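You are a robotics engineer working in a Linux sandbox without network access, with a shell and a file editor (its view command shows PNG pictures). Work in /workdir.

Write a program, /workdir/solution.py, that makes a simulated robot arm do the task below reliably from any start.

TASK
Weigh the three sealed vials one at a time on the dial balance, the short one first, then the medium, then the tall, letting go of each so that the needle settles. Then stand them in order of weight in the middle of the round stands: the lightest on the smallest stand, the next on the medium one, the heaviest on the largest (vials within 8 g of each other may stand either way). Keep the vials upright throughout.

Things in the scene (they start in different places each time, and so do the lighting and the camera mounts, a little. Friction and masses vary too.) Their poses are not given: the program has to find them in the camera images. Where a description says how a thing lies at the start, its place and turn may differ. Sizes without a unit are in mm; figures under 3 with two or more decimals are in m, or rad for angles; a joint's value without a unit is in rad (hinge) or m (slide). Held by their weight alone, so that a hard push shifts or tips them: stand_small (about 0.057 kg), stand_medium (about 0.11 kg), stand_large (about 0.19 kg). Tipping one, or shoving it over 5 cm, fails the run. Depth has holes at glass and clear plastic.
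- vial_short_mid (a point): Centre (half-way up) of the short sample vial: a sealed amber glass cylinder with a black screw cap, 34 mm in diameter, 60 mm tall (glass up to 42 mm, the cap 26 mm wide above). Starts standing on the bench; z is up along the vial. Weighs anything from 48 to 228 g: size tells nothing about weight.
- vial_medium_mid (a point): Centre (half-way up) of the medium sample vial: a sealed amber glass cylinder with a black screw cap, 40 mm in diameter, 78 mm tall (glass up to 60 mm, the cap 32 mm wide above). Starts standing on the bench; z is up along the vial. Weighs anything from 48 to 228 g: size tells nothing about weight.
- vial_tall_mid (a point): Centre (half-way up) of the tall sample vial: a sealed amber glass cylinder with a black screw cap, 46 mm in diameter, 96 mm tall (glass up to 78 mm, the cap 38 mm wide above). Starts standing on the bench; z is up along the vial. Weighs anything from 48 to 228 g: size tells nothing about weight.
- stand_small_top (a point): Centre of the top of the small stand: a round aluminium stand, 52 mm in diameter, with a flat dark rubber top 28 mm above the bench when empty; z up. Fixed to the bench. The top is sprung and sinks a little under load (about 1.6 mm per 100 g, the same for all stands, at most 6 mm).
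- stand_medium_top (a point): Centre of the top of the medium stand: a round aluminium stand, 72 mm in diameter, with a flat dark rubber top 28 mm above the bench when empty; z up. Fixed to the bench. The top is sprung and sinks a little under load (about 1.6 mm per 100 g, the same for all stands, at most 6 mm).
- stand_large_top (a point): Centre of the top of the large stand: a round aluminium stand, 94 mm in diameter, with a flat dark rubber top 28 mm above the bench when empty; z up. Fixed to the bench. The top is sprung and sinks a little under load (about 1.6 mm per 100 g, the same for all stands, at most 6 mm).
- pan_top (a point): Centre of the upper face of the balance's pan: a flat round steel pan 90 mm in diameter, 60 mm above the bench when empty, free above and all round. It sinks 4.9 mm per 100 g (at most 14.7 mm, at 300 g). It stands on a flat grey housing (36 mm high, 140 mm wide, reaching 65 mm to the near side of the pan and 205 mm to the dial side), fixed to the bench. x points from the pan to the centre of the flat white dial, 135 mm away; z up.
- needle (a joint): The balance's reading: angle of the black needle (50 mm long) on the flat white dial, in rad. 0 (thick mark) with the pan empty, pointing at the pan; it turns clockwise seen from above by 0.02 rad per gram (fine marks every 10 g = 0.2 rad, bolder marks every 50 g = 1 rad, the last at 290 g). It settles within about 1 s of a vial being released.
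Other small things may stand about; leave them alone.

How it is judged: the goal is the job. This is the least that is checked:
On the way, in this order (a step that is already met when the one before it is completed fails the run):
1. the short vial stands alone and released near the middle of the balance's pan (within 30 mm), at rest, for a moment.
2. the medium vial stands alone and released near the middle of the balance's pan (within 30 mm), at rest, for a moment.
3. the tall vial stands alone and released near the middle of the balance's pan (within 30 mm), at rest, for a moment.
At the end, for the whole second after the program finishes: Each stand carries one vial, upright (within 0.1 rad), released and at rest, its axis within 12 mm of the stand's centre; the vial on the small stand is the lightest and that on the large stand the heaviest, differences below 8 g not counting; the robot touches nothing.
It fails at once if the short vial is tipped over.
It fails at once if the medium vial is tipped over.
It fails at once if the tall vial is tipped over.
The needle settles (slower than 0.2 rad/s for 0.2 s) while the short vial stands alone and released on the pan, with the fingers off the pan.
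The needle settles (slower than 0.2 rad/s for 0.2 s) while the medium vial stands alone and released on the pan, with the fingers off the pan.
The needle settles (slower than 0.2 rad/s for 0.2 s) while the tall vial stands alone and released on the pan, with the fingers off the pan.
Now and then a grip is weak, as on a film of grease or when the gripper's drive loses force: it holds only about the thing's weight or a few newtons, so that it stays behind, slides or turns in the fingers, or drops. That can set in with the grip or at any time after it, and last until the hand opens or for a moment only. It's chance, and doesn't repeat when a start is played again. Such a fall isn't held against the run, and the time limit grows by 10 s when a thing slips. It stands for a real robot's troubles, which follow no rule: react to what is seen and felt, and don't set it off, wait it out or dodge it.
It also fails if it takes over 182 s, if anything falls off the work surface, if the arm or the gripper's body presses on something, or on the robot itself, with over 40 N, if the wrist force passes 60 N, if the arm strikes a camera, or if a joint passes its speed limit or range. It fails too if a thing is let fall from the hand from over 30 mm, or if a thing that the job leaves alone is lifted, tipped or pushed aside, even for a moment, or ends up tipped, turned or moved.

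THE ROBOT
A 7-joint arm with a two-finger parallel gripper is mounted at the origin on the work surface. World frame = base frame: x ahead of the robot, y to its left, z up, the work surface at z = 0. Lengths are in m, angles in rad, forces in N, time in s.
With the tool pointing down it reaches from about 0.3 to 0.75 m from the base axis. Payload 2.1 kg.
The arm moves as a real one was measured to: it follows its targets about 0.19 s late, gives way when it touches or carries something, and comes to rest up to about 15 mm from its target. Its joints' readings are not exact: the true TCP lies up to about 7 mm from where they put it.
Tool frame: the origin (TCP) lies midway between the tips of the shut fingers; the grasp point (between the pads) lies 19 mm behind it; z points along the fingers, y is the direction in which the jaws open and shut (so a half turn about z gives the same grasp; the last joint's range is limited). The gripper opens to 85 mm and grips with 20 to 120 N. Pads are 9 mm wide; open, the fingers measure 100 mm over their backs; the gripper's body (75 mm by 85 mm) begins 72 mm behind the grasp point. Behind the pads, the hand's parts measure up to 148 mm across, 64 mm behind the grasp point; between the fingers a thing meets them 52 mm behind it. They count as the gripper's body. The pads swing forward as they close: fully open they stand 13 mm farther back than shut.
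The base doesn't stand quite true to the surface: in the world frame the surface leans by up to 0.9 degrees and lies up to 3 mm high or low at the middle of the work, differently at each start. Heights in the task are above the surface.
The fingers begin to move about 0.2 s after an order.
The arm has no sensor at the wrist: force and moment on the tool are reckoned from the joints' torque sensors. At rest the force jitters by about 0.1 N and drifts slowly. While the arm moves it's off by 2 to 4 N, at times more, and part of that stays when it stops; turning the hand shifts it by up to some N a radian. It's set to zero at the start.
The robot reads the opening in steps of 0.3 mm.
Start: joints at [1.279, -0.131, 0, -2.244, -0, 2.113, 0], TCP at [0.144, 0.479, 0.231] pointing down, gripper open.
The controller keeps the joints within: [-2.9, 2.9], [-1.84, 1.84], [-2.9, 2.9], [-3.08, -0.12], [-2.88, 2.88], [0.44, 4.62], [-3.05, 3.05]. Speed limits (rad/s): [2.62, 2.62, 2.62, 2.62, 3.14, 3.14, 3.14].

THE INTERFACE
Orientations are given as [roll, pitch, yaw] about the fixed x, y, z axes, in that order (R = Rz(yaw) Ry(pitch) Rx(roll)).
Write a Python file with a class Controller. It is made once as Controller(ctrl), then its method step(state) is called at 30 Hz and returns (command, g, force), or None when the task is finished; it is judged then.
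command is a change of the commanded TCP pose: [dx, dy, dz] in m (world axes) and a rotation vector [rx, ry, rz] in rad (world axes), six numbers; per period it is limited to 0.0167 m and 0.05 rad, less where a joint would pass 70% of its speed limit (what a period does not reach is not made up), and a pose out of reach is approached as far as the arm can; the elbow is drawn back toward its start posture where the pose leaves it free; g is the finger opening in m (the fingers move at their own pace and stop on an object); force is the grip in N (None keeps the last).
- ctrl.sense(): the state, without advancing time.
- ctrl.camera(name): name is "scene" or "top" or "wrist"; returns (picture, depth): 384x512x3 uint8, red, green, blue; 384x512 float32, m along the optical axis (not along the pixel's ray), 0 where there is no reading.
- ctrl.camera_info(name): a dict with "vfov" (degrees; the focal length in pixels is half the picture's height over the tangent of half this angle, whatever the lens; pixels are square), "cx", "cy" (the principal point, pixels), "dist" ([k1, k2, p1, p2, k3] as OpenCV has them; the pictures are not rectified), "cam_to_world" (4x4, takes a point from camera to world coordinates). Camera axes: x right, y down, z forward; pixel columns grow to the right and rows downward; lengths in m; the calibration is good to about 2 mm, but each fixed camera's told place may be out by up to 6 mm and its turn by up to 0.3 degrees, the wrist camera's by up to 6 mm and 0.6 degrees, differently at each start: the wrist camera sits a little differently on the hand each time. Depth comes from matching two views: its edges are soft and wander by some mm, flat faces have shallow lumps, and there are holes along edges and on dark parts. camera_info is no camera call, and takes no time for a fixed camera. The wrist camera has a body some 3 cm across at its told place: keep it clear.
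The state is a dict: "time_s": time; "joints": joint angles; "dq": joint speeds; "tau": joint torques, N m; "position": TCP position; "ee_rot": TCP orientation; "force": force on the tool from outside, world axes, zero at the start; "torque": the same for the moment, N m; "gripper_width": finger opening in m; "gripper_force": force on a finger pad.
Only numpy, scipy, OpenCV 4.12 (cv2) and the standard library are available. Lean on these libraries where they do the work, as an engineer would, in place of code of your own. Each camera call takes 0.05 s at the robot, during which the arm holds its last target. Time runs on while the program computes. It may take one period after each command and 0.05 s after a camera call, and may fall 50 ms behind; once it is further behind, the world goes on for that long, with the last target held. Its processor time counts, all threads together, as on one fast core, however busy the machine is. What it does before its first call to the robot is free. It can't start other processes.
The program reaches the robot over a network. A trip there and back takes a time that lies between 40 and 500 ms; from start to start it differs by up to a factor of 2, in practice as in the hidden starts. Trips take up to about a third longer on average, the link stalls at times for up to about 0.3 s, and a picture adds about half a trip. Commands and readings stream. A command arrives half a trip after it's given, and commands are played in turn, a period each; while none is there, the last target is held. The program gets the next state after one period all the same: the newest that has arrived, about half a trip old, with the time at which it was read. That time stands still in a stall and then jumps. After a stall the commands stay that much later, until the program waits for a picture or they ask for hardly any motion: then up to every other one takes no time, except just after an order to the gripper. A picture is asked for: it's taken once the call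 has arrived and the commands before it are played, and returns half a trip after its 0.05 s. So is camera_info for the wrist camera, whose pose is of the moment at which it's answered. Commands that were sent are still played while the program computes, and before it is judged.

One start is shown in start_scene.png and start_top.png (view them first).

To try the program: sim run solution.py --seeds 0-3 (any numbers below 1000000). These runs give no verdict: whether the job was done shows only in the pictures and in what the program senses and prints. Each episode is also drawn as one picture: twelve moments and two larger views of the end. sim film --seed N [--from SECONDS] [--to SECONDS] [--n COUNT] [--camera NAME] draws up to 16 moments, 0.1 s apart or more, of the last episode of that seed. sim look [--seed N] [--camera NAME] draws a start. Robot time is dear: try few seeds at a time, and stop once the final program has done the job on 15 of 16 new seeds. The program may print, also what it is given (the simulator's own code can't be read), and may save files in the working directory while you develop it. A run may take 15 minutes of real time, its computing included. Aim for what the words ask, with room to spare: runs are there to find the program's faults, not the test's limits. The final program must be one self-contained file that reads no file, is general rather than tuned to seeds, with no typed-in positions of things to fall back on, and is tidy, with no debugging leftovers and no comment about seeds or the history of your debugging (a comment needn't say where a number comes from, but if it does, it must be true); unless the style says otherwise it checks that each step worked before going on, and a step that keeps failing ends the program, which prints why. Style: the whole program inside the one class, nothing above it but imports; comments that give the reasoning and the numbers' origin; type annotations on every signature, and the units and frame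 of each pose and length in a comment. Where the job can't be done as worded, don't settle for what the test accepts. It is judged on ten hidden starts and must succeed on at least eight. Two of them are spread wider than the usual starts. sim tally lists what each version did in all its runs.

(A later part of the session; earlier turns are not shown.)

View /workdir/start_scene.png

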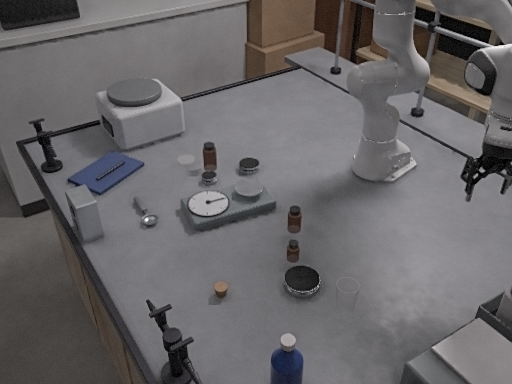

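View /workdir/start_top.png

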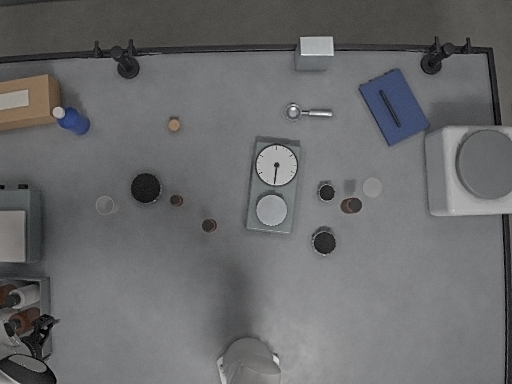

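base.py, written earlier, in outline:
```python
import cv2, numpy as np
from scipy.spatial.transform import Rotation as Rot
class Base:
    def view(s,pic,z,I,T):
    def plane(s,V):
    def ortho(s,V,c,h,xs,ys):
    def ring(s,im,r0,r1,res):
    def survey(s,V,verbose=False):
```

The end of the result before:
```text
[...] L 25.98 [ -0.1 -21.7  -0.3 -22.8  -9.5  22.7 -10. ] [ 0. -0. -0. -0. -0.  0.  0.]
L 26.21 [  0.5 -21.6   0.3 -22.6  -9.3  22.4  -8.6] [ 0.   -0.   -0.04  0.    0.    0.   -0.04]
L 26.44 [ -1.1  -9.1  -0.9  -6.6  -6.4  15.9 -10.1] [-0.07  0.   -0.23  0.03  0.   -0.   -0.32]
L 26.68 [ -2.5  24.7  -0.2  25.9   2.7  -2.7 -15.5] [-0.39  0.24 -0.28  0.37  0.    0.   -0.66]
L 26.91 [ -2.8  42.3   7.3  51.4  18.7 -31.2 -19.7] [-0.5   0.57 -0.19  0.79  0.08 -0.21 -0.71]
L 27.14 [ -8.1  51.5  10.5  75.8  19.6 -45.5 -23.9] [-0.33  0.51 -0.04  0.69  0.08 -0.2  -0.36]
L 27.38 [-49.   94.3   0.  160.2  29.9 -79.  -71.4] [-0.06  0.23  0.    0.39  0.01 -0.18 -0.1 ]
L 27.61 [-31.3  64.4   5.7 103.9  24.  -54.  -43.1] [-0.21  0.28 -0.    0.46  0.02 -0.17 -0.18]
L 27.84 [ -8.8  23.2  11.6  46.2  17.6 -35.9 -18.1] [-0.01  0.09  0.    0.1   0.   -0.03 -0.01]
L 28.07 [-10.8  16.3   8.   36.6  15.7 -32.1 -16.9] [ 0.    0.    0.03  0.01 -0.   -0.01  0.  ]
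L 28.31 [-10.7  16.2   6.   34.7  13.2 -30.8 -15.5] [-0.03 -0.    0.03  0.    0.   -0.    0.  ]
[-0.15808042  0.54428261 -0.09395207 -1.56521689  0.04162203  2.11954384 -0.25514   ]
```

```bash
cd /workdir; cat > a.py <<'E'
import pickle,glob,cv2,numpy as np
from base import *
np.set_printoptions(suppress=True,linewidth=200,precision=1)
b=Base();log,pics,(c,o)=pickle.load(open('data/e1.pkl','rb'))
def pose(st):
    T=np.eye(4);T[:3,:3]=Rot.from_euler('xyz',st['ee_rot']).as_matrix();T[:3,3]=st['position'];return T
for t,(p,z),I,st in pics[1:]:
    V=b.view(p,z,I,I['cam_to_world']);P=V['P'].reshape(-1,3)
    for n,h,r in(('medium',.078,.016),('short',.06,.013),('S',.028,.026),('L',.028,.047),('pan',.06,.045)):
        m=(np.linalg.norm(P[:,:2]-o[n],axis=1)<r+.015)&(abs(P[:,2]-h)<.012)
        if m.sum()<200:continue
        zz=np.median(P[m,2]);m&=abs(P[:,2]-zz)<.003
        ctr=P[m].mean(0)
        ring=(np.linalg.norm(P[:,:2]-o[n],axis=1)<.1)&(abs(P[:,2])<.012)
        print(t,n,ctr*1e3,'sd',round(P[m,2].std()*1e3,2),'r',round(np.sqrt(2*((P[m,:2]-ctr[:2])**2).sum(1).mean())*1e3,1),'bench',round(np.median(P[ring,2])*1e3,1),'top',o[n]*1e3)
t,(p,z),I,st=pics[-1];M=np.linalg.inv(pose(st))@I['cam_to_world']
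P=b.view(p,z,I,M)['P']*1e3
for v in range(226,270,2):print(v,' '.join('%5.1f,%5.1f,%5.1f|'%tuple(P[v,u]) for u in range(272,296,4)))
cv2.imwrite('m.png',np.vstack([cv2.resize(x,None,fx=5,fy=5,interpolation=cv2.INTER_CUBIC) for x in (np.hstack([pics[-1][1][0][210:310,230:340,::-1],pics[2][1][0][150:250,220:330,::-1],pics[3][1][0][150:250,220:330,::-1]]),pics[0][1][0][220:320,120:450,::-1])]))
E
python3 a.py
```

View /workdir/m.png

```text
v0 medium [382.4 215.9  83.5] sd 0.99 r 14.9 bench 5.9 top [382. 218.]
v0 short [495.1 219.8  67.8] sd 1.01 r 12.5 bench 8.1 top [498. 222.]
v0 S [506.9 141.9  36.7] sd 1.01 r 23.9 bench 8.8 top [510. 148.]
v0 pan [584.9  49.7  70.9] sd 0.76 r 35.9 bench 10.3 top [604.  48.]
v1 medium [380.3 218.   83.6] sd 0.84 r 15.2 bench 6.0 top [382. 218.]
v1 short [493.4 222.8  67.7] sd 1.04 r 12.1 bench 8.0 top [498. 222.]
v1 S [504.8 143.9  36.3] sd 0.92 r 24.0 bench 8.5 top [510. 148.]
v2 medium [382.1 216.3  83.6] sd 0.85 r 15.1 bench 5.8 top [382. 218.]
v2 short [494.4 219.2  65.5] sd 1.06 r 12.3 bench 5.7 top [498. 222.]
v2 S [500.6 135.3  34.4] sd 1.03 r 20.8 bench 6.5 top [510. 148.]
v2 pan [612.1  72.7  67.1] sd 0.85 r 19.4 bench 7.2 top [604.  48.]
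pan medium [390.7 201.8  78.5] sd 1.63 r 8.8 bench 5.2 top [382. 218.]
pan short [495.9 207.5  63.7] sd 1.24 r 9.0 bench 4.4 top [498. 222.]
pan S [505.7 136.3  32.8] sd 0.97 r 23.9 bench 4.7 top [510. 148.]
pan L [ 673.8 -140.2   33.8] sd 1.43 r 31.1 bench 6.7 top [ 680. -166.]
pan pan [600.1  37.4  65.3] sd 0.79 r 43.5 bench 4.7 top [604.  48.]
S medium [383.3 214.2  81.1] sd 0.91 r 15.3 bench 3.6 top [382. 218.]
S short [495.6 218.   63.9] sd 0.95 r 12.1 bench 4.0 top [498. 222.]
S S [507.  139.1  33.5] sd 0.94 r 23.9 bench 5.5 top [510. 148.]
S L [ 663.9 -143.1   28.6] sd 1.81 r 44.1 bench 11.3 top [ 680. -166.]
S pan [588.9  31.6  68.3] sd 0.87 r 38.2 bench 7.2 top [604.  48.]
L L [ 673.8 -172.1   32. ] sd 0.89 r 44.4 bench 4.0 top [ 680. -166.]
L pan [602.8  20.7  60.3] sd 0.83 r 37.0 bench 1.2 top [604.  48.]
226  59.1, -3.6,134.5|  58.8, -8.3,133.6|  58.7,-13.0,133.6|  59.7,-18.0,135.5|  59.3,-22.7,134.7|  59.6,-27.6,135.3|
228  56.3, -2.9,123.1|  57.4, -7.7,125.4|  42.6, -9.5, 94.2|  49.8,-15.3,109.4|  43.8,-18.1, 96.8|  59.0,-26.7,128.5|
230  16.1,  2.4, 35.1|  16.7, -1.0, 36.4|   3.6, -1.7,  9.5|  12.1, -6.4, 26.8|   9.7, -8.9, 22.0|   nan,  nan,  nan|
232   0.4,  4.5, -0.1|  -1.6,  2.1, -4.2|  -2.4, -0.4, -5.9|  -1.5, -3.1, -4.1|  -1.2, -5.9, -3.4|   nan,  nan,  nan|
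234  -0.9,  4.8, -5.6|  -3.4,  2.6,-10.7|  -2.1, -0.2, -8.2|  -1.9, -2.8, -7.8|  -1.7, -5.4, -7.3|   2.9, -9.3,  1.8|
236  -3.6,  5.3,-13.8|  -5.6,  3.1,-17.7|  -2.5,  0.1,-11.8|  -2.7, -2.4,-12.0|  -1.9, -5.1,-10.5|  -0.7, -7.9, -8.2|
238  -4.8,  5.5,-18.8|  -6.4,  3.4,-21.9|  -3.0,  0.4,-15.3|  -2.0, -2.3,-13.3|  -1.8, -4.8,-13.0|  -6.1, -6.1,-21.3|
240  -4.3,  5.6,-20.3|  -6.6,  3.6,-24.7|  -3.7,  0.7,-19.3|  -2.3, -2.0,-16.5|  -2.4, -4.4,-16.8|  -6.0, -5.9,-23.6|
242  -2.2,  5.5,-19.0|  -6.4,  3.7,-26.7|  -4.4,  1.1,-22.9|  -2.6, -1.7,-19.6|  -2.3, -4.1,-19.1|  -6.2, -5.5,-26.4|
244  -1.7,  5.6,-20.4|  -6.5,  3.9,-29.3|  -4.6,  1.3,-25.8|  -2.3, -1.5,-21.6|  -2.5, -3.8,-21.9|  -5.9, -5.3,-28.1|
246  -4.5,  6.0,-28.0|  -6.6,  4.0,-31.6|  -6.1,  1.7,-30.8|  -2.9, -1.1,-25.0|  -2.7, -3.5,-24.7|  -4.8, -5.3,-28.5|
248  -4.7,  6.2,-30.5|  -6.3,  4.1,-33.4|  -5.6,  1.8,-32.1|  -2.6, -1.0,-26.8|  -2.9, -3.2,-27.4|  -4.8, -5.0,-30.8|
250  -4.2,  6.2,-31.8|  -6.9,  4.4,-36.5|  -6.6,  2.2,-36.1|  -2.6, -0.8,-29.1|  -2.3, -3.1,-28.6|  -4.8, -4.8,-32.9|
252  -4.4,  6.4,-34.4|  -6.8,  4.5,-38.5|  -6.6,  2.3,-38.2|  -2.5, -0.6,-31.0|  -2.2, -2.9,-30.6|  -4.6, -4.6,-34.7|
254  -4.2,  6.5,-36.1|  -6.7,  4.6,-40.3|  -6.3,  2.4,-39.6|  -2.0, -0.5,-32.4|  -1.9, -2.7,-32.3|  -4.1, -4.4,-36.0|
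256  -4.8,  6.6,-39.1|  -6.5,  4.7,-42.0|  -6.5,  2.6,-42.0|  -2.1, -0.3,-34.7|  -1.9, -2.5,-34.3|  -3.8, -4.2,-37.6|
258  -4.9,  6.7,-41.4|  -6.0,  4.8,-43.1|  -7.0,  2.9,-44.8|  -2.6,  0.0,-37.5|  -1.6, -2.4,-35.8|  -3.6, -4.1,-39.2|
260  -4.1,  6.8,-41.9|  -6.1,  4.9,-45.1|  -6.6,  3.0,-45.9|  -3.3,  0.3,-40.7|  -2.4, -2.0,-39.2|  -4.0, -3.7,-41.8|
262  -3.7,  6.8,-43.2|  -6.0,  5.0,-46.8|  -6.3,  3.1,-47.3|  -2.3,  0.3,-40.9|   nan,  nan,  nan|  -2.5, -3.9,-41.3|
264  -4.6,  7.0,-46.4|  -6.4,  5.2,-49.2|  -6.5,  3.2,-49.4|  -3.1,  0.7,-44.1|   nan,  nan,  nan|  -1.4, -3.9,-41.4|
266  -5.2,  7.2,-49.2|  -5.5,  5.2,-49.7|  -6.3,  3.3,-50.9|  -2.1,  0.6,-44.4|   nan,  nan,  nan|   0.1, -4.0,-41.1|
268  -8.8,  7.6,-56.3|  -9.1,  5.8,-56.8|  -7.6,  3.7,-54.5|  -2.1,  0.8,-46.3|  -0.8, -1.5,-44.3|   1.4, -4.0,-40.9|
```

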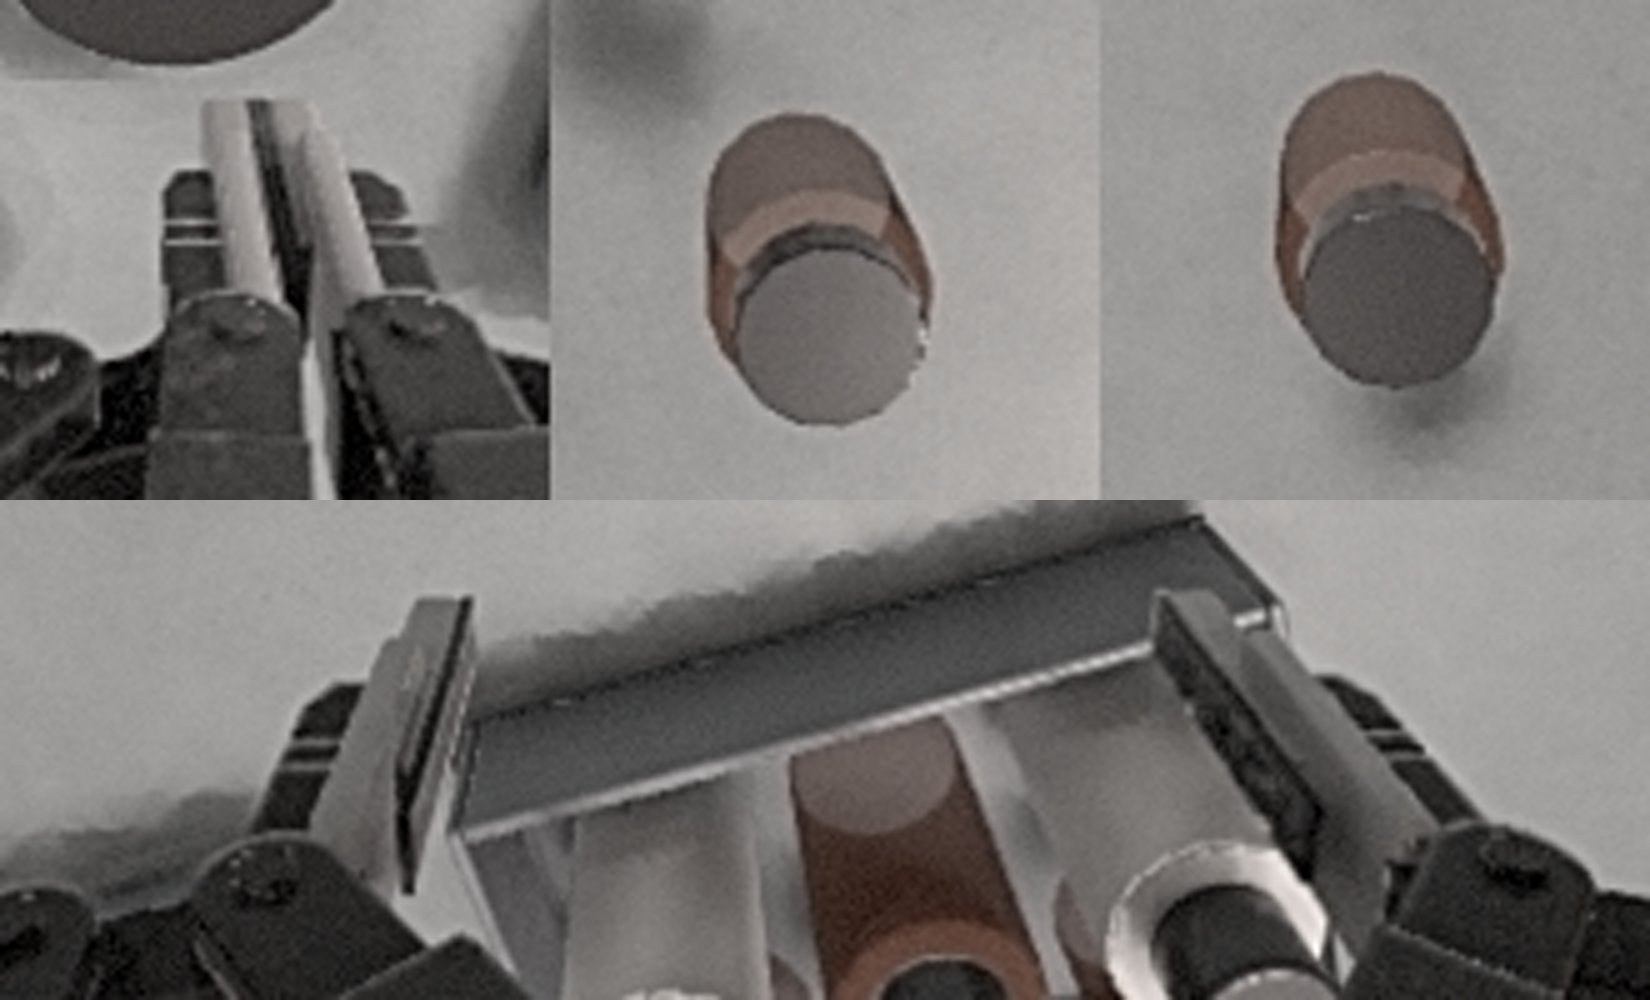

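```bash
cd /workdir; cat > solution.py <<'E'
from collections import deque
from dataclasses import dataclass
from typing import Any, Callable, Generator, Optional

import cv2
import numpy as np
from scipy.spatial.transform import Rotation


class Controller:
    Steps = Generator[np.ndarray, None, Any]

    class Failure(Exception):
        """A step went wrong."""

    class Slip(Failure):
        """The vial moved in the fingers."""

    @dataclass(eq=False)
    class Thing:
        name: str
        radius: float
        height: float
        body: float
        xy: Optional[np.ndarray] = None
        base: float = 0.0
        z: Optional[float] = None

    @dataclass
    class View:
        picture: np.ndarray
        points: np.ndarray
        info: dict
        pose: np.ndarray
        tool: np.ndarray

    DT = 1 / 30
    OPEN = 0.085
    GRIP = 60.0
    HOVER = 0.035
    MARGIN = 0.022
    HAND = ((0.012, 0.052, 0.0), (0.020, 0.064, 0.030), (0.020, 0.076, 0.055), (0.045, 0.045, 0.070), (0.105, 0.035, 0.140))

    def __init__(self, ctrl: Any) -> None:
        self.ctrl = ctrl
        T = self.Thing
        self.vials = [T("short vial", 0.013, 0.060, 0.017), T("medium vial", 0.016, 0.078, 0.020), T("tall vial", 0.019, 0.096, 0.023)]
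        self.stands = [T("small stand", 0.026, 0.028, 0.026), T("medium stand", 0.036, 0.028, 0.036), T("large stand", 0.047, 0.028, 0.047)]
        self.pan = T("pan", 0.045, 0.060, 0.045)
        self.dial = T("dial", 0.055, 0.040, 0.055)
        self.state = ctrl.sense()
        self.fresh = True
        self.target = self.state["position"].copy()
        self.yaw = float(self.state["ee_rot"][2])
        self.trail = deque([np.r_[self.target, self.yaw]] * 16, maxlen=16)
        self.opening = self.OPEN
        self.force = self.GRIP
        self.held = None
        self.cap = np.zeros(3)
        self.watch = False
        self.lift = 0.0
        self.cameras = {}
        self.job = self.run()

    def step(self, state: dict) -> Optional[tuple]:
        self.fresh = state["time_s"] > self.state["time_s"]
        self.state = state
        try:
            return next(self.job), self.opening, self.force
        except StopIteration:
            return None
        except self.Failure as why:
            self.say(f"Giving up: {why}")
            return None

    def say(self, text: str) -> None:
        print(f"[{self.state['time_s']:5.1f} s] {text}")

    # ---------------------------------------------------------------- job
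    def run(self) -> Steps:
        self.survey()
        yield from self.calibrate()
        grams = {}
        for vial in self.vials:
            yield from self.pick(vial)
            home = self.Thing("bench", 0.0, 0.0, 0.0, vial.xy.copy(), z=vial.z - vial.height)
            yield from self.place(vial, self.pan)
            grams[vial] = yield from self.weigh(vial)
            if vial is not self.vials[-1]:
                yield from self.pick(vial)
                yield from self.place(vial, home)
        goal = dict(zip(sorted(grams, key=grams.get), self.stands))
        for vial in reversed(self.vials):
            yield from self.pick(vial)
            yield from self.place(vial, goal[vial])
            yield from self.rest()
            self.locate(self.look("wrist"), vial)
            self.say(f"{vial.name} off {goal[vial].name} by {((vial.xy-goal[vial].xy)*1e3).round(1)}")

    def calibrate(self) -> Steps:
        along = self.dial.xy - self.pan.xy
        heading = np.arctan2(along[1], along[0])
        seen, turns = [], []
        z = self.level(self.pan) + 0.075
        xy = self.pan.xy.copy()
        for yaw in (heading + 1.75, heading - 1.0):
            yield from self.travel(xy, z, yaw)
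            yield from self.rest()
            view = self.look("wrist")
            self.locate(view, self.pan)
            seen.append(self.pan.xy)
            turns.append(view.tool[:2, :2])
        error = np.linalg.solve(turns[0] - turns[1], seen[0] - seen[1])
        self.mount[:2, 3] -= error
        self.pan.xy = seen[0] - turns[0] @ error
        self.dial.xy = self.pan.xy + along
        self.dial_yaws = np.array([heading + 1.8, heading - 1.8])
        self.say(f"mount error {error*1e3} lift {self.lift}")

    def pick(self, vial: Thing) -> Steps:
        depth = min(0.055, vial.height - 0.016)
        yaw = self.choose_yaw(vial.xy, vial.base + vial.height - depth, vial)
        self.opening = self.OPEN
        yield from self.travel(vial.xy, self.level(vial) + self.HOVER, yaw)
        yield from self.rest()
        self.locate(self.look("wrist"), vial)
        self.opening = 2 * vial.body + 0.028
        yield from self.move(np.r_[vial.xy, vial.z + 0.012], speed=0.15)
        yield from self.settle(0.005)
        yield from self.move(np.r_[vial.xy, vial.z - depth], speed=0.10)
        yield from self.settle(0.002)
        self.say(f"grasp {vial.name} {((self.state['position']-self.target)*1e3).round(1)} yaw {yaw:.2f}")
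        self.opening = 0.0
        yield from self.wait(0.4, False)
        for _ in range(45):
            if self.state["gripper_force"] > 0.5 * self.force:
                break
            yield from self.wait(self.DT, False)
        yield from self.wait(0.1, False)
        self.width = self.state["gripper_width"]
        self.held = vial
        yield from self.move(self.target + [0, 0, 0.025], speed=0.1)
        yield from self.rest()
        self.cap = self.cap_in_hand(self.look("wrist"), vial)
        self.say(f"held w {self.width*1e3:.1f} f {self.state['gripper_force']:.1f} cap {(self.cap*1e3).round(1)}")

    def place(self, vial: Thing, spot: Thing) -> Steps:
        hang = vial.height + self.cap[2]
        yaw = self.choose_yaw(spot.xy, spot.height + hang, vial, self.dial_yaws if spot is self.pan else None)
        top = self.level(spot)
        if spot in self.stands:
            aside = (spot.radius + 0.015) * np.array([np.cos(yaw), np.sin(yaw)])
            yield from self.travel(spot.xy + aside, top + hang + 0.04, yaw, descend=False)
            yield from self.rest()
            self.locate(self.look("wrist"), spot)
        yield from self.travel(spot.xy, self.level(spot) + hang + 0.025, yaw)
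        yield from self.rest()
        view = self.look("wrist")
        self.cap = self.cap_in_hand(view, vial)
        hang = vial.height + self.cap[2]
        xy = spot.xy - view.tool[:2, :2] @ self.cap[:2]
        yield from self.move(np.r_[xy, spot.z + hang + 0.006], speed=0.08)
        yield from self.settle(0.002)
        rest = self.state["force"][2]
        press = 0.005 if spot is self.pan else 0.003
        self.say(f"above {spot.name} {((self.state['position']-self.target)*1e3).round(1)} cap {(self.cap*1e3).round(1)}")
        floor = spot.z + hang - press
        for _ in range(60):
            if self.state["force"][2] - rest > 4.0 or self.state["position"][2] < floor + 0.003:
                break
            self.target = self.target - [0, 0, 0.012 * self.DT]
            yield self.command(np.zeros(4) + [0, 0, -0.012 * self.DT, 0], True)
        yield from self.wait(0.2, False)
        self.say(f"release {((self.state['position']-np.r_[xy,spot.z+hang])*1e3).round(1)} dF {self.state['force'][2]-rest:.1f}")
        self.opening = 2 * vial.body + 0.028
        for _ in range(45):
            if self.state["gripper_width"] > self.opening - 0.010:
                break
            yield from self.wait(self.DT, False)
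        self.held = None
        vial.xy, vial.base, vial.z = spot.xy.copy(), spot.height, spot.z + vial.height
        yield from self.move(np.r_[self.target[:2], vial.z + self.HOVER], speed=0.2)

    def weigh(self, vial: Thing) -> Steps:
        yield from self.rest()
        last = None
        for _ in range(8):
            view = self.look("wrist")
            grams = self.read_dial(view)
            if last is not None and abs(grams - last) < 1.0:
                self.locate(view, vial)
                self.say(f"{vial.name}: {grams:.1f} g {last:.1f}; off {((vial.xy-self.pan.xy)*1e3).round(1)} sunk {(self.pan.z+vial.height-vial.z)*1e3:.1f}")
                return grams
            last = grams
            yield from self.wait(0.15)
        raise self.Failure("the needle does not settle")

    # ---------------------------------------------------------------- motion
    def command(self, change: np.ndarray, correct: bool) -> np.ndarray:
        self.trail.append(np.r_[self.target, self.yaw])
        command = np.r_[change[:3], 0.0, 0.0, change[3]]
        if correct and self.fresh:
            due = np.array(self.trail)[:-6]
            position = self.state["position"]
            error = np.clip(position, due[:, :3].min(0), due[:, :3].max(0)) - position
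            turn = (Rotation.from_euler("xyz", [np.pi, 0.0, self.yaw]) * Rotation.from_euler("xyz", self.state["ee_rot"]).inv())
            rotation = Rotation.from_euler("xyz", self.state["ee_rot"]).as_matrix()
            tilt = np.cross(rotation[:, 2], [0.0, 0.0, -1.0])
            yaw = self.yaw - turn.as_rotvec()[2]
            tilt[2] = np.clip(yaw, due[:, 3].min(), due[:, 3].max()) - yaw
            command += self.DT * np.r_[2.0 * np.clip(error, -0.008, 0.008), 1.0 * np.clip(tilt, -0.03, 0.03)]
        return command

    def wait(self, seconds: float, correct: bool = True) -> Steps:
        for _ in range(round(seconds / self.DT)):
            yield self.command(np.zeros(4), correct)

    def move(self, goal: np.ndarray, yaw: Optional[float] = None, speed: float = 0.35) -> Steps:
        start = np.r_[self.target, self.yaw]
        span = np.r_[goal, self.yaw if yaw is None else yaw] - start
        length = np.linalg.norm(span[:3])
        seconds = max(np.pi / 2 * length / speed, np.pi * np.sqrt(length / 2 / 1.0), np.pi / 2 * abs(span[3]) / 1.4)
        count = int(seconds / self.DT) + 1
        for share in (1 - np.cos(np.pi * np.arange(1, count + 1) / count)) / 2:
            pose = start + share * span
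            change = pose - np.r_[self.target, self.yaw]
            self.target, self.yaw = pose[:3], float(pose[3])
            yield self.command(change, True)

    def settle(self, tolerance: float, drift: float = 0.010) -> Steps:
        recent = deque(maxlen=4)
        for count in range(120):
            if self.fresh:
                recent.append(np.r_[self.state["position"], self.state["time_s"], self.state["joints"][6]])
                change = recent[-1] - recent[0]
                error = np.linalg.norm(self.state["position"] - self.target)
                slack = max(0.0, count - 30) * 0.00005
                if len(recent) == 4 and error < tolerance + slack and np.linalg.norm(change[:3]) < drift * change[3] and abs(change[4]) < 0.15 * change[3]:
                    return
            yield from self.wait(self.DT)
        raise self.Failure("the arm does not reach its target")

    def rest(self) -> Steps:
        yield from self.settle(0.010)

    def travel(self, xy: np.ndarray, z: float, yaw: float, descend: bool = True) -> Steps:
        if np.linalg.norm(xy - self.target[:2]) > 0.02 or abs(yaw - self.yaw) > 0.05:
            safe = max(z, self.safe_height(self.target[:2], xy))
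            if safe > self.target[2] + 0.002:
                yield from self.move(np.r_[self.target[:2], safe], speed=0.25)
            yield from self.move(np.r_[xy, safe], yaw)
            if not descend or safe - z < 0.002:
                return
        elif np.linalg.norm(np.r_[xy, z] - self.target) < 0.012:
            return
        yield from self.move(np.r_[xy, z], speed=0.25)

    # ---------------------------------------------------------------- clearance
    def level(self, thing: Thing) -> float:
        if thing.z is not None:
            return thing.z
        return float(self.bench @ np.r_[thing.xy, 1.0] + self.lift + thing.base + thing.height)

    def obstacles(self, but: Optional[Thing]) -> np.ndarray:
        angles = np.linspace(0, 2 * np.pi, 16, endpoint=False)
        rims = [np.c_[v.xy + v.body * np.c_[np.cos(angles), np.sin(angles)], np.full(16, v.base + v.height)] for v in self.vials if v is not but]
        return np.vstack([self.clutter] + rims)

    def safe_height(self, start: np.ndarray, end: np.ndarray) -> float:
        points = self.obstacles(self.held)
        span = end - start
        share = np.clip((points[:, :2] - start) @ span / max(span @ span, 1e-9), 0, 1)
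        gap = np.linalg.norm(points[:, :2] - start - share[:, None] * span, axis=1) - 0.015
        parts = [(np.hypot(x, y), up) for x, y, up in self.HAND]
        if self.held:
            parts.append((self.held.body + 0.005, -(self.held.height + self.cap[2])))
        need = max(points[gap < reach, 2].max(initial=0.0) - up for reach, up in parts)
        return float(need + self.MARGIN + self.lift + max(self.bench @ np.r_[p, 1.0] for p in (start, end)))

    def choose_yaw(self, xy: np.ndarray, height: float, vial: Thing, options: Optional[np.ndarray] = None) -> float:
        points = self.obstacles(vial) - np.r_[xy, height]
        points = points[np.linalg.norm(points[:, :2], axis=1) < 0.16]
        azimuth = np.arctan2(xy[1], xy[0])
        if options is None:
            options = self.yaw + np.arange(-30, 31) * 0.15
        options = options[abs(options - azimuth) < 2.5]
        scores = []
        for yaw in options:
            local = abs(points[:, :2] @ np.array([[np.cos(yaw), -np.sin(yaw)], [np.sin(yaw), np.cos(yaw)]]))
            gap = min(np.linalg.norm(np.maximum(local[points[:, 2] > up - 0.008] - [x, y], 0), axis=1).min(initial=0.025) for x, y, up in self.HAND)
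            scores.append(gap - 0.004 * abs(yaw - self.yaw) - 0.002 * abs(self.dial_yaws - yaw).min())
        return float(options[np.argmax(scores)])

    # ---------------------------------------------------------------- vision
    def look(self, name: str) -> View:
        if name not in self.cameras:
            info = dict(self.ctrl.camera_info(name))
            focal = 192 / np.tan(np.radians(info["vfov"]) / 2)
            info["K"] = np.array([[focal, 0, info["cx"]], [0, focal, info["cy"]], [0, 0, 1]])
            u, v = cv2.initInverseRectificationMap(info["K"], info["dist"], None, np.eye(3), (512, 384), cv2.CV_32FC1)
            info["rays"] = np.dstack([u, v, np.ones_like(u)])
            self.cameras[name] = info
            if name == "wrist":
                self.mount = np.linalg.inv(self.tool_pose()) @ info["cam_to_world"]
        info = self.cameras[name]
        picture, depth = self.ctrl.camera(name)
        tool = self.tool_pose()
        pose = tool @ self.mount if name == "wrist" else info["cam_to_world"]
        points = cv2.transform(info["rays"] * np.where(depth > 0, depth, np.float32("nan"))[..., None], pose[:3])
        return self.View(picture, points, info, pose, tool)

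    def tool_pose(self) -> np.ndarray:
        state = self.ctrl.sense()
        pose = np.eye(4)
        pose[:3, :3] = Rotation.from_euler("xyz", state["ee_rot"]).as_matrix()
        pose[:3, 3] = state["position"]
        return pose

    @staticmethod
    def fit_bench(points: np.ndarray, plane: np.ndarray) -> np.ndarray:
        design = np.c_[points[:, :2], np.ones(len(points))]
        for band in (0.025, 0.012, 0.006, 0.005):
            near = abs(points[:, 2] - design @ plane) < band
            plane = np.linalg.lstsq(design[near], points[near, 2], rcond=None)[0]
        return plane

    @staticmethod
    def rectify(view: View, grid: np.ndarray, plane: np.ndarray) -> tuple:
        world = np.dstack([grid, grid @ plane[:2] + plane[2]])
        local = (world - view.pose[:3, 3]) @ view.pose[:3, :3]
        rays = local[..., :2] / local[..., 2:]
        k1, k2, p1, p2, k3 = view.info["dist"]
        r2 = (rays ** 2).sum(2, keepdims=True)
        rays = rays * (1 + r2 * (k1 + r2 * (k2 + r2 * k3)) + 2 * (rays @ [p2, p1])[..., None]) + r2 * [p2, p1]
        pixels = (rays * view.info["K"][0, 0] + view.info["K"][:2, 2]).astype(np.float32)
        colour = cv2.remap(view.picture, pixels, None, cv2.INTER_LINEAR).astype(np.float32)
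        points = cv2.remap(view.points, pixels, None, cv2.INTER_NEAREST, borderValue=(np.nan,) * 3)
        return colour, points[..., 2] - points[..., :2] @ plane[:2] - plane[2]

    @staticmethod
    def grid(centre: np.ndarray, half: tuple, cell: float) -> np.ndarray:
        axes = [c + np.arange(-round(h / cell), round(h / cell) + 1) * cell for c, h in zip(centre, half)]
        return np.dstack(np.meshgrid(*axes, indexing="ij"))

    @staticmethod
    def ring(image: np.ndarray, inner: float, outer: float, cell: float) -> np.ndarray:
        size = int(outer / cell) + 1
        distance = np.hypot(*np.mgrid[-size:size + 1, -size:size + 1]) * cell
        kernel = ((distance >= inner) & (distance <= outer)).astype(np.float32)
        return cv2.filter2D(image.astype(np.float32), -1, kernel / kernel.sum())

    def survey(self) -> None:
        view = self.look("top")
        self.look("wrist")
        points = view.points[::3, ::3].reshape(-1, 3)
        self.bench = self.fit_bench(points[(abs(points[:, 0] - 0.5) < 0.3) & (abs(points[:, 1]) < 0.45)], np.zeros(3))
        cell = 0.002
        grid = self.grid(np.array([0.5, 0.0]), (0.4, 0.62), cell)
        reach = abs(np.linalg.norm(grid, axis=2) - 0.525) < 0.275

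        def mean(image: np.ndarray, inner: float, outer: float) -> np.ndarray:
            return self.ring(image, inner, outer, cell)

        def best(thing: Any, score: np.ndarray, least: float) -> None:
            score = score * reach
            if score.max() < least:
                raise self.Failure(f"the {thing.name} is not in the overhead picture")
            thing.xy = grid.reshape(-1, 2)[score.argmax()].copy()

        for vial in self.vials:
            colour, over = self.rectify(view, grid, self.bench + [0, 0, vial.height])
            r = vial.radius
            top = mean(np.nan_to_num(np.exp(-(over / 0.009) ** 2)), 0, r - 0.002)
            free = mean(over > -0.015, r + 0.008, r + 0.020)
            amber = mean(colour[..., 0] > 1.12 * colour[..., 1], r - 0.002, r + 0.012)
            best(vial, (top - 2 * free) * np.clip(amber / 0.05, 0.5, 1), 0.2)
        colour, over = self.rectify(view, grid, self.bench + [0, 0, self.stands[0].height])
        grey = colour.mean(2)
        rubber = (grey < 0.62 * cv2.medianBlur(grey.astype(np.uint8), 101)) & ~(abs(over) > 0.014) & (colour.max(2) < 1.2 * colour[..., 1] + 3)
        for stand in self.stands:
            r = stand.radius
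            solid = np.clip(mean(abs(over) < 0.010, 0, r - 0.004) / 0.3, 0, 1)
            best(stand, mean(rubber, 0, r - 0.004) * solid - mean(rubber & (over > -0.013), r + 0.001, r + 0.009), 0.6)
        _, over = self.rectify(view, grid, self.bench + [0, 0, self.pan.height])
        best(self.pan, mean(abs(over) < 0.011, 0, 0.043) - mean(over > -0.010, 0.050, 0.062), 0.6)
        colour, over = self.rectify(view, grid, self.bench + [0, 0, self.dial.height])
        grey = colour.mean(2) / np.median(grey)
        beside = abs(np.linalg.norm(grid - self.pan.xy, axis=2) - 0.135) < 0.012
        best(self.dial, (mean(grey, 0.040, 0.056) - mean(grey, 0.060, 0.068)) * mean(abs(over) < 0.010, 0, 0.055) * beside, 0.2)

        points = view.points.reshape(-1, 3).astype(float)
        points[:, 2] -= points[:, :2] @ self.bench[:2] + self.bench[2]
        arm = self.target[:2] / np.linalg.norm(self.target[:2])
        robot = (abs(points[:, :2] @ [arm[1], -arm[0]]) < 0.11) | (np.linalg.norm(points[:, :2], axis=1) < 0.17)
        points = points[(points[:, 2] > 0.012) & ~robot & (np.linalg.norm(points[:, :2], axis=1) < 0.95)]
        _, over = self.rectify(view, grid, self.bench)
        holes = cv2.morphologyEx(np.isnan(over).astype(np.uint8), cv2.MORPH_OPEN, np.ones((6, 6), np.uint8))
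        count, labels, _, centres = cv2.connectedComponentsWithStats(holes)
        for label in range(1, count):
            patch = grid[labels == label]
            if all(np.linalg.norm(patch.mean(0) - t.xy) > t.body + 0.015 for t in self.vials + self.stands + [self.dial, self.pan]):
                points = np.vstack([points, np.c_[patch[::4], np.full(len(patch[::4]), 0.09)]])
        for vial in self.vials:
            points = points[np.linalg.norm(points[:, :2] - vial.xy, axis=1) > vial.body + 0.012]
        points = points[np.argsort(-points[:, 2])]
        self.clutter = points[np.unique(np.round(points[:, :2] / 0.006) @ [1000, 1], return_index=True)[1]]

    def disc(self, view: View, xy: np.ndarray, z: float, radius: float, search: float) -> Optional[np.ndarray]:
        cell = 0.001
        grid = self.grid(xy, (radius + search + 0.012,) * 2, cell)
        _, over = self.rectify(view, grid, np.array([0, 0, z]))
        score = self.ring(abs(over) < 0.009, 0, radius - 0.002, cell) - self.ring(abs(over) < 0.009, radius + 0.003, radius + 0.010, cell)
        score[np.linalg.norm(grid - xy, axis=2) > search] = 0
        if score.max() < 0.4:
            return None
        distance = np.linalg.norm(grid - grid.reshape(-1, 2)[score.argmax()], axis=2)
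        z = z + np.nanmedian(over[distance < 0.7 * radius])
        _, over = self.rectify(view, grid, np.array([0, 0, z]))
        mask = (abs(over) < 0.004) & (distance < radius + 0.008)
        mask = cv2.morphologyEx(mask.astype(np.uint8), cv2.MORPH_OPEN, np.ones((3, 3), np.uint8))
        contours = cv2.findContours(cv2.morphologyEx(mask, cv2.MORPH_CLOSE, np.ones((5, 5), np.uint8)), cv2.RETR_EXTERNAL, cv2.CHAIN_APPROX_NONE)[0]
        if not contours:
            return None
        face = cv2.fillConvexPoly(np.zeros_like(mask), cv2.convexHull(max(contours, key=cv2.contourArea)), 1) > 0
        self.seen_radius = np.sqrt(face.sum() / np.pi) * cell
        if abs(self.seen_radius - radius) > 0.005:
            return None
        return np.r_[grid[face].mean(0), z]

    def locate(self, view: View, thing: Thing) -> None:
        points = view.points[::6, ::6].reshape(-1, 3)
        plane = self.fit_bench(points[np.isfinite(points[:, 2])], self.bench + [0, 0, self.lift])
        floor = plane @ np.r_[thing.xy, 1.0]
        self.lift = floor - self.bench @ np.r_[thing.xy, 1.0]
        sunk = 0.007 if thing.base == self.pan.height else 0.0
        top = self.disc(view, thing.xy, floor + thing.base + thing.height - sunk, thing.radius, 0.03)
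        if top is None:
            raise self.Failure(f"the {thing.name} is not where it should be")
        thing.xy, thing.z = top[:2], float(top[2])

    def cap_in_hand(self, view: View, vial: Thing) -> np.ndarray:
        local = (view.points[::2, ::2].reshape(-1, 3) - view.tool[:3, 3]) @ view.tool[:3, :3]
        between = local[(np.linalg.norm(local[:, :2], axis=1) < 0.6 * vial.radius) & (abs(local[:, 2] + 0.03) < 0.036)]
        if len(between) < 10:
            raise self.Slip(f"the {vial.name} is not between the fingers")
        guess = view.tool[:3, :3] @ np.median(between, axis=0) + view.tool[:3, 3]
        top = self.disc(view, guess[:2], guess[2], vial.radius, 0.015)
        if top is None:
            raise self.Slip(f"the {vial.name} has turned in the fingers")
        return (top - view.tool[:3, 3]) @ view.tool[:3, :3]

    def read_dial(self, view: View) -> float:
        cell = 0.001
        grid = self.grid(self.dial.xy, (0.08, 0.08), cell)
        colour, _ = self.rectify(view, grid, np.array([0, 0, self.pan.z - self.pan.height + self.dial.height + 0.003]))
        grey = colour.mean(2)
        score = self.ring(grey, 0.012, 0.040, cell) - self.ring(grey, 0, 0.007, cell)
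        score[np.linalg.norm(grid - self.dial.xy, axis=2) > 0.025] = 0
        row, column = np.unravel_index(score.argmax(), score.shape)
        polar = cv2.warpPolar(grey, (44, 720), (float(column), float(row)), 44, cv2.INTER_LINEAR | cv2.WARP_FILL_OUTLIERS)
        shade = polar[:, 20:].mean(1)
        dark = np.maximum((np.median(shade) + shade.min()) / 2 - shade, 0)
        angles = np.arange(720) * np.pi / 360
        direction = dark @ np.c_[np.sin(angles), np.cos(angles)] / dark.sum()
        if shade.min() > 0.6 * np.median(shade) or np.linalg.norm(direction) < 0.98:
            raise self.Failure("the needle cannot be made out")
        zero = self.pan.xy - grid[row, column]
        turn = np.arctan2(zero[1], zero[0]) - np.arctan2(direction[1], direction[0])
        return float(((turn + 0.3) % (2 * np.pi) - 0.3) / 0.02)
E
cat > devtail.py <<'E'

import pickle as _pk, time as _tm, traceback as _tb
_Base = Controller
class Controller(_Base):
    def __init__(s, c):
        s.log=[]; s.pics=[]; s.msgs=[]; super().__init__(c)
    def look(s, name):
        v=super().look(name)
        d=((v.points-v.pose[:3,3])@v.pose[:3,2])
        s.pics.append(dict(t=s.ctrl.sense()['time_s'],name=name,jpg=cv2.imencode('.png',v.picture,[cv2.IMWRITE_PNG_COMPRESSION,0])[1] if False else v.picture,depth=d.astype('f4'),pose=v.pose,tool=v.tool))
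        return v
    def say(s,t):
        s.msgs.append((s.state['time_s'],t)); super().say(t)
    def step(s, st):
        try: r=super().step(st)
        except Exception: print(_tb.format_exc()); r=None
        s.log.append(dict(st,target=s.target.copy(),yaw=s.yaw,g=s.opening,held=s.held.name if s.held else ''))
        if r is None or (st['time_s']>SAVE_AT and not hasattr(s,'saved')):
            s.saved=1
            key='%.2f_%.2f'%tuple(s.first) if hasattr(s,'first') else 'x'
            _pk.dump(dict(log=s.log,pics=s.pics,msgs=s.msgs,cams={k:{a:b for a,b in v.items() if a!='rays'} for k,v in s.cameras.items()}),open('/workdir/data/r_%s.pkl'%key,'wb')); print('saved',key)
        return r
    def survey(s):
        super().survey(); s.first=s.vials[0].xy.copy()
SAVE_AT=178
E
cat > dev.sh <<'E'
cat solution.py devtail.py > dev.py; sim run dev.py --seeds $1
E
time sh dev.sh 0
```

```text
seed 0: ran (141.97 s, 0.51 s of it while the program computed)
  peaks (forces smoothed over 0.04 s; joint_speed as a share of its limit): {'wrist_N': 8.44, 'joint_speed': 0.54}
  printed:
    [  8.4 s] mount error [ 1.99534455 -0.25864713] lift 0.008052971627687491
    [ 14.3 s] grasp short vial [ 2.5  1.3 -1.5] yaw -2.06
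    [ 16.2 s] held w 31.2 f 63.2 cap [ -0.6  -4.6 -43.9]
    [ 20.4 s] above pan [-1.2  0.4  1.1] cap [ -1.2  -4.8 -44.1]
    [ 21.8 s] release [-0.4  0.7 -3.9] dF 1.6
    [ 24.5 s] short vial: 208.3 g 208.4; off [-4.7  0.1] sunk 10.3
    [ 30.6 s] grasp short vial [3.1 0.4 3.1] yaw -1.36
    [ 32.3 s] held w 31.2 f 63.1 cap [ -2.6  -4.9 -42.3]
    [ 37.7 s] above bench [ 1.   0.1 -2.6] cap [ -2.1  -5.4 -42.4]
    [ 39.3 s] release [-1.3 -1.1 -1. ] dF 4.4
    [ 44.5 s] grasp medium vial [0.9 1.2 0.9] yaw -1.51
    [ 47.0 s] held w 37.9 f 62.2 cap [ -2.   -1.  -53.9]
    [ 53.5 s] above pan [ 1.7 -0.3 -4.1] cap [ -1.8  -0.9 -53.8]
    [ 55.1 s] release [-1.7  0.  -3.1] dF 1.6
    [ 57.8 s] medium vial: 215.5 g 215.7; off [-2.9 -2.8] sunk 10.9
    [ 60.6 s] grasp medium vial [ 0.9 -0.4  1.6] yaw -2.11
    [ 63.1 s] held w 37.9 f 62.2 cap [ -2.1  -1.  -52.6]
    [ 67.5 s] above bench [1.4 0.6 1.3] cap [ -1.9  -1.  -52.6]
    [ 68.9 s] release [2.3 1.  0.4] dF 5.9
    [ 76.8 s] grasp tall vial [-1.3  0.9  0.3] yaw -1.51
    [ 78.3 s] held w 43.9 f 62.9 cap [ -1.7  -1.3 -53.5]
    [ 86.3 s] above pan [-1.3 -0.  -1. ] cap [ -1.7  -1.1 -53.4]
    [ 87.8 s] release [ 1.9  0.2 -3.9] dF 1.3
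    [ 90.0 s] tall vial: 109.8 g 109.0; off [ 0.3 -1.7] sunk 5.7
    [ 95.5 s] grasp tall vial [2.1 0.3 3.8] yaw -2.11
    [ 97.4 s] held w 43.9 f 62.8 cap [ -4.5  -1.2 -54.1]
    [101.6 s] above small stand [ 1.4  1.  -0.4] cap [ -4.6  -1.3 -54.1]
    [102.9 s] release [ 0.7  0.7 -1.2] dF 1.3
    [104.8 s] tall vial off small stand by [-1.2 -2.3]
    [109.3 s] grasp medium vial [0.1 1.2 1.5] yaw -1.51
    [111.8 s] held w 37.9 f 62.5 cap [ -0.8  -0.8 -52.4]
    [120.1 s] above large stand [-2.1  0.6  1. ] cap [ -0.8  -0.9 -52.4]
    [121.0 s] release [-1.5  0.4 -1.3] dF 1.4
    [123.1 s] medium vial off large stand by [-2.1 -2. ]
    [128.8 s] grasp short vial [-1.5 -0.4  0.5] yaw -1.66
    [130.5 s] held w 31.2 f 63.6 cap [ -2.5  -4.2 -41.5]
    [137.1 s] above medium stand [-1.1  1.   0.1] cap [ -2.6  -4.9 -41.5]
    [138.3 s] release [ 0.2 -0.2 -2.1] dF 1.1
    [140.3 s] short vial off medium stand by [-5.1 -1.7]
    saved 0.50_0.22
seed 0 drawn, picture: /workdir/pics/film_14_0.png
1 run

real	4m8.974s
user	0m0.055s
sys	0m0.004s
```

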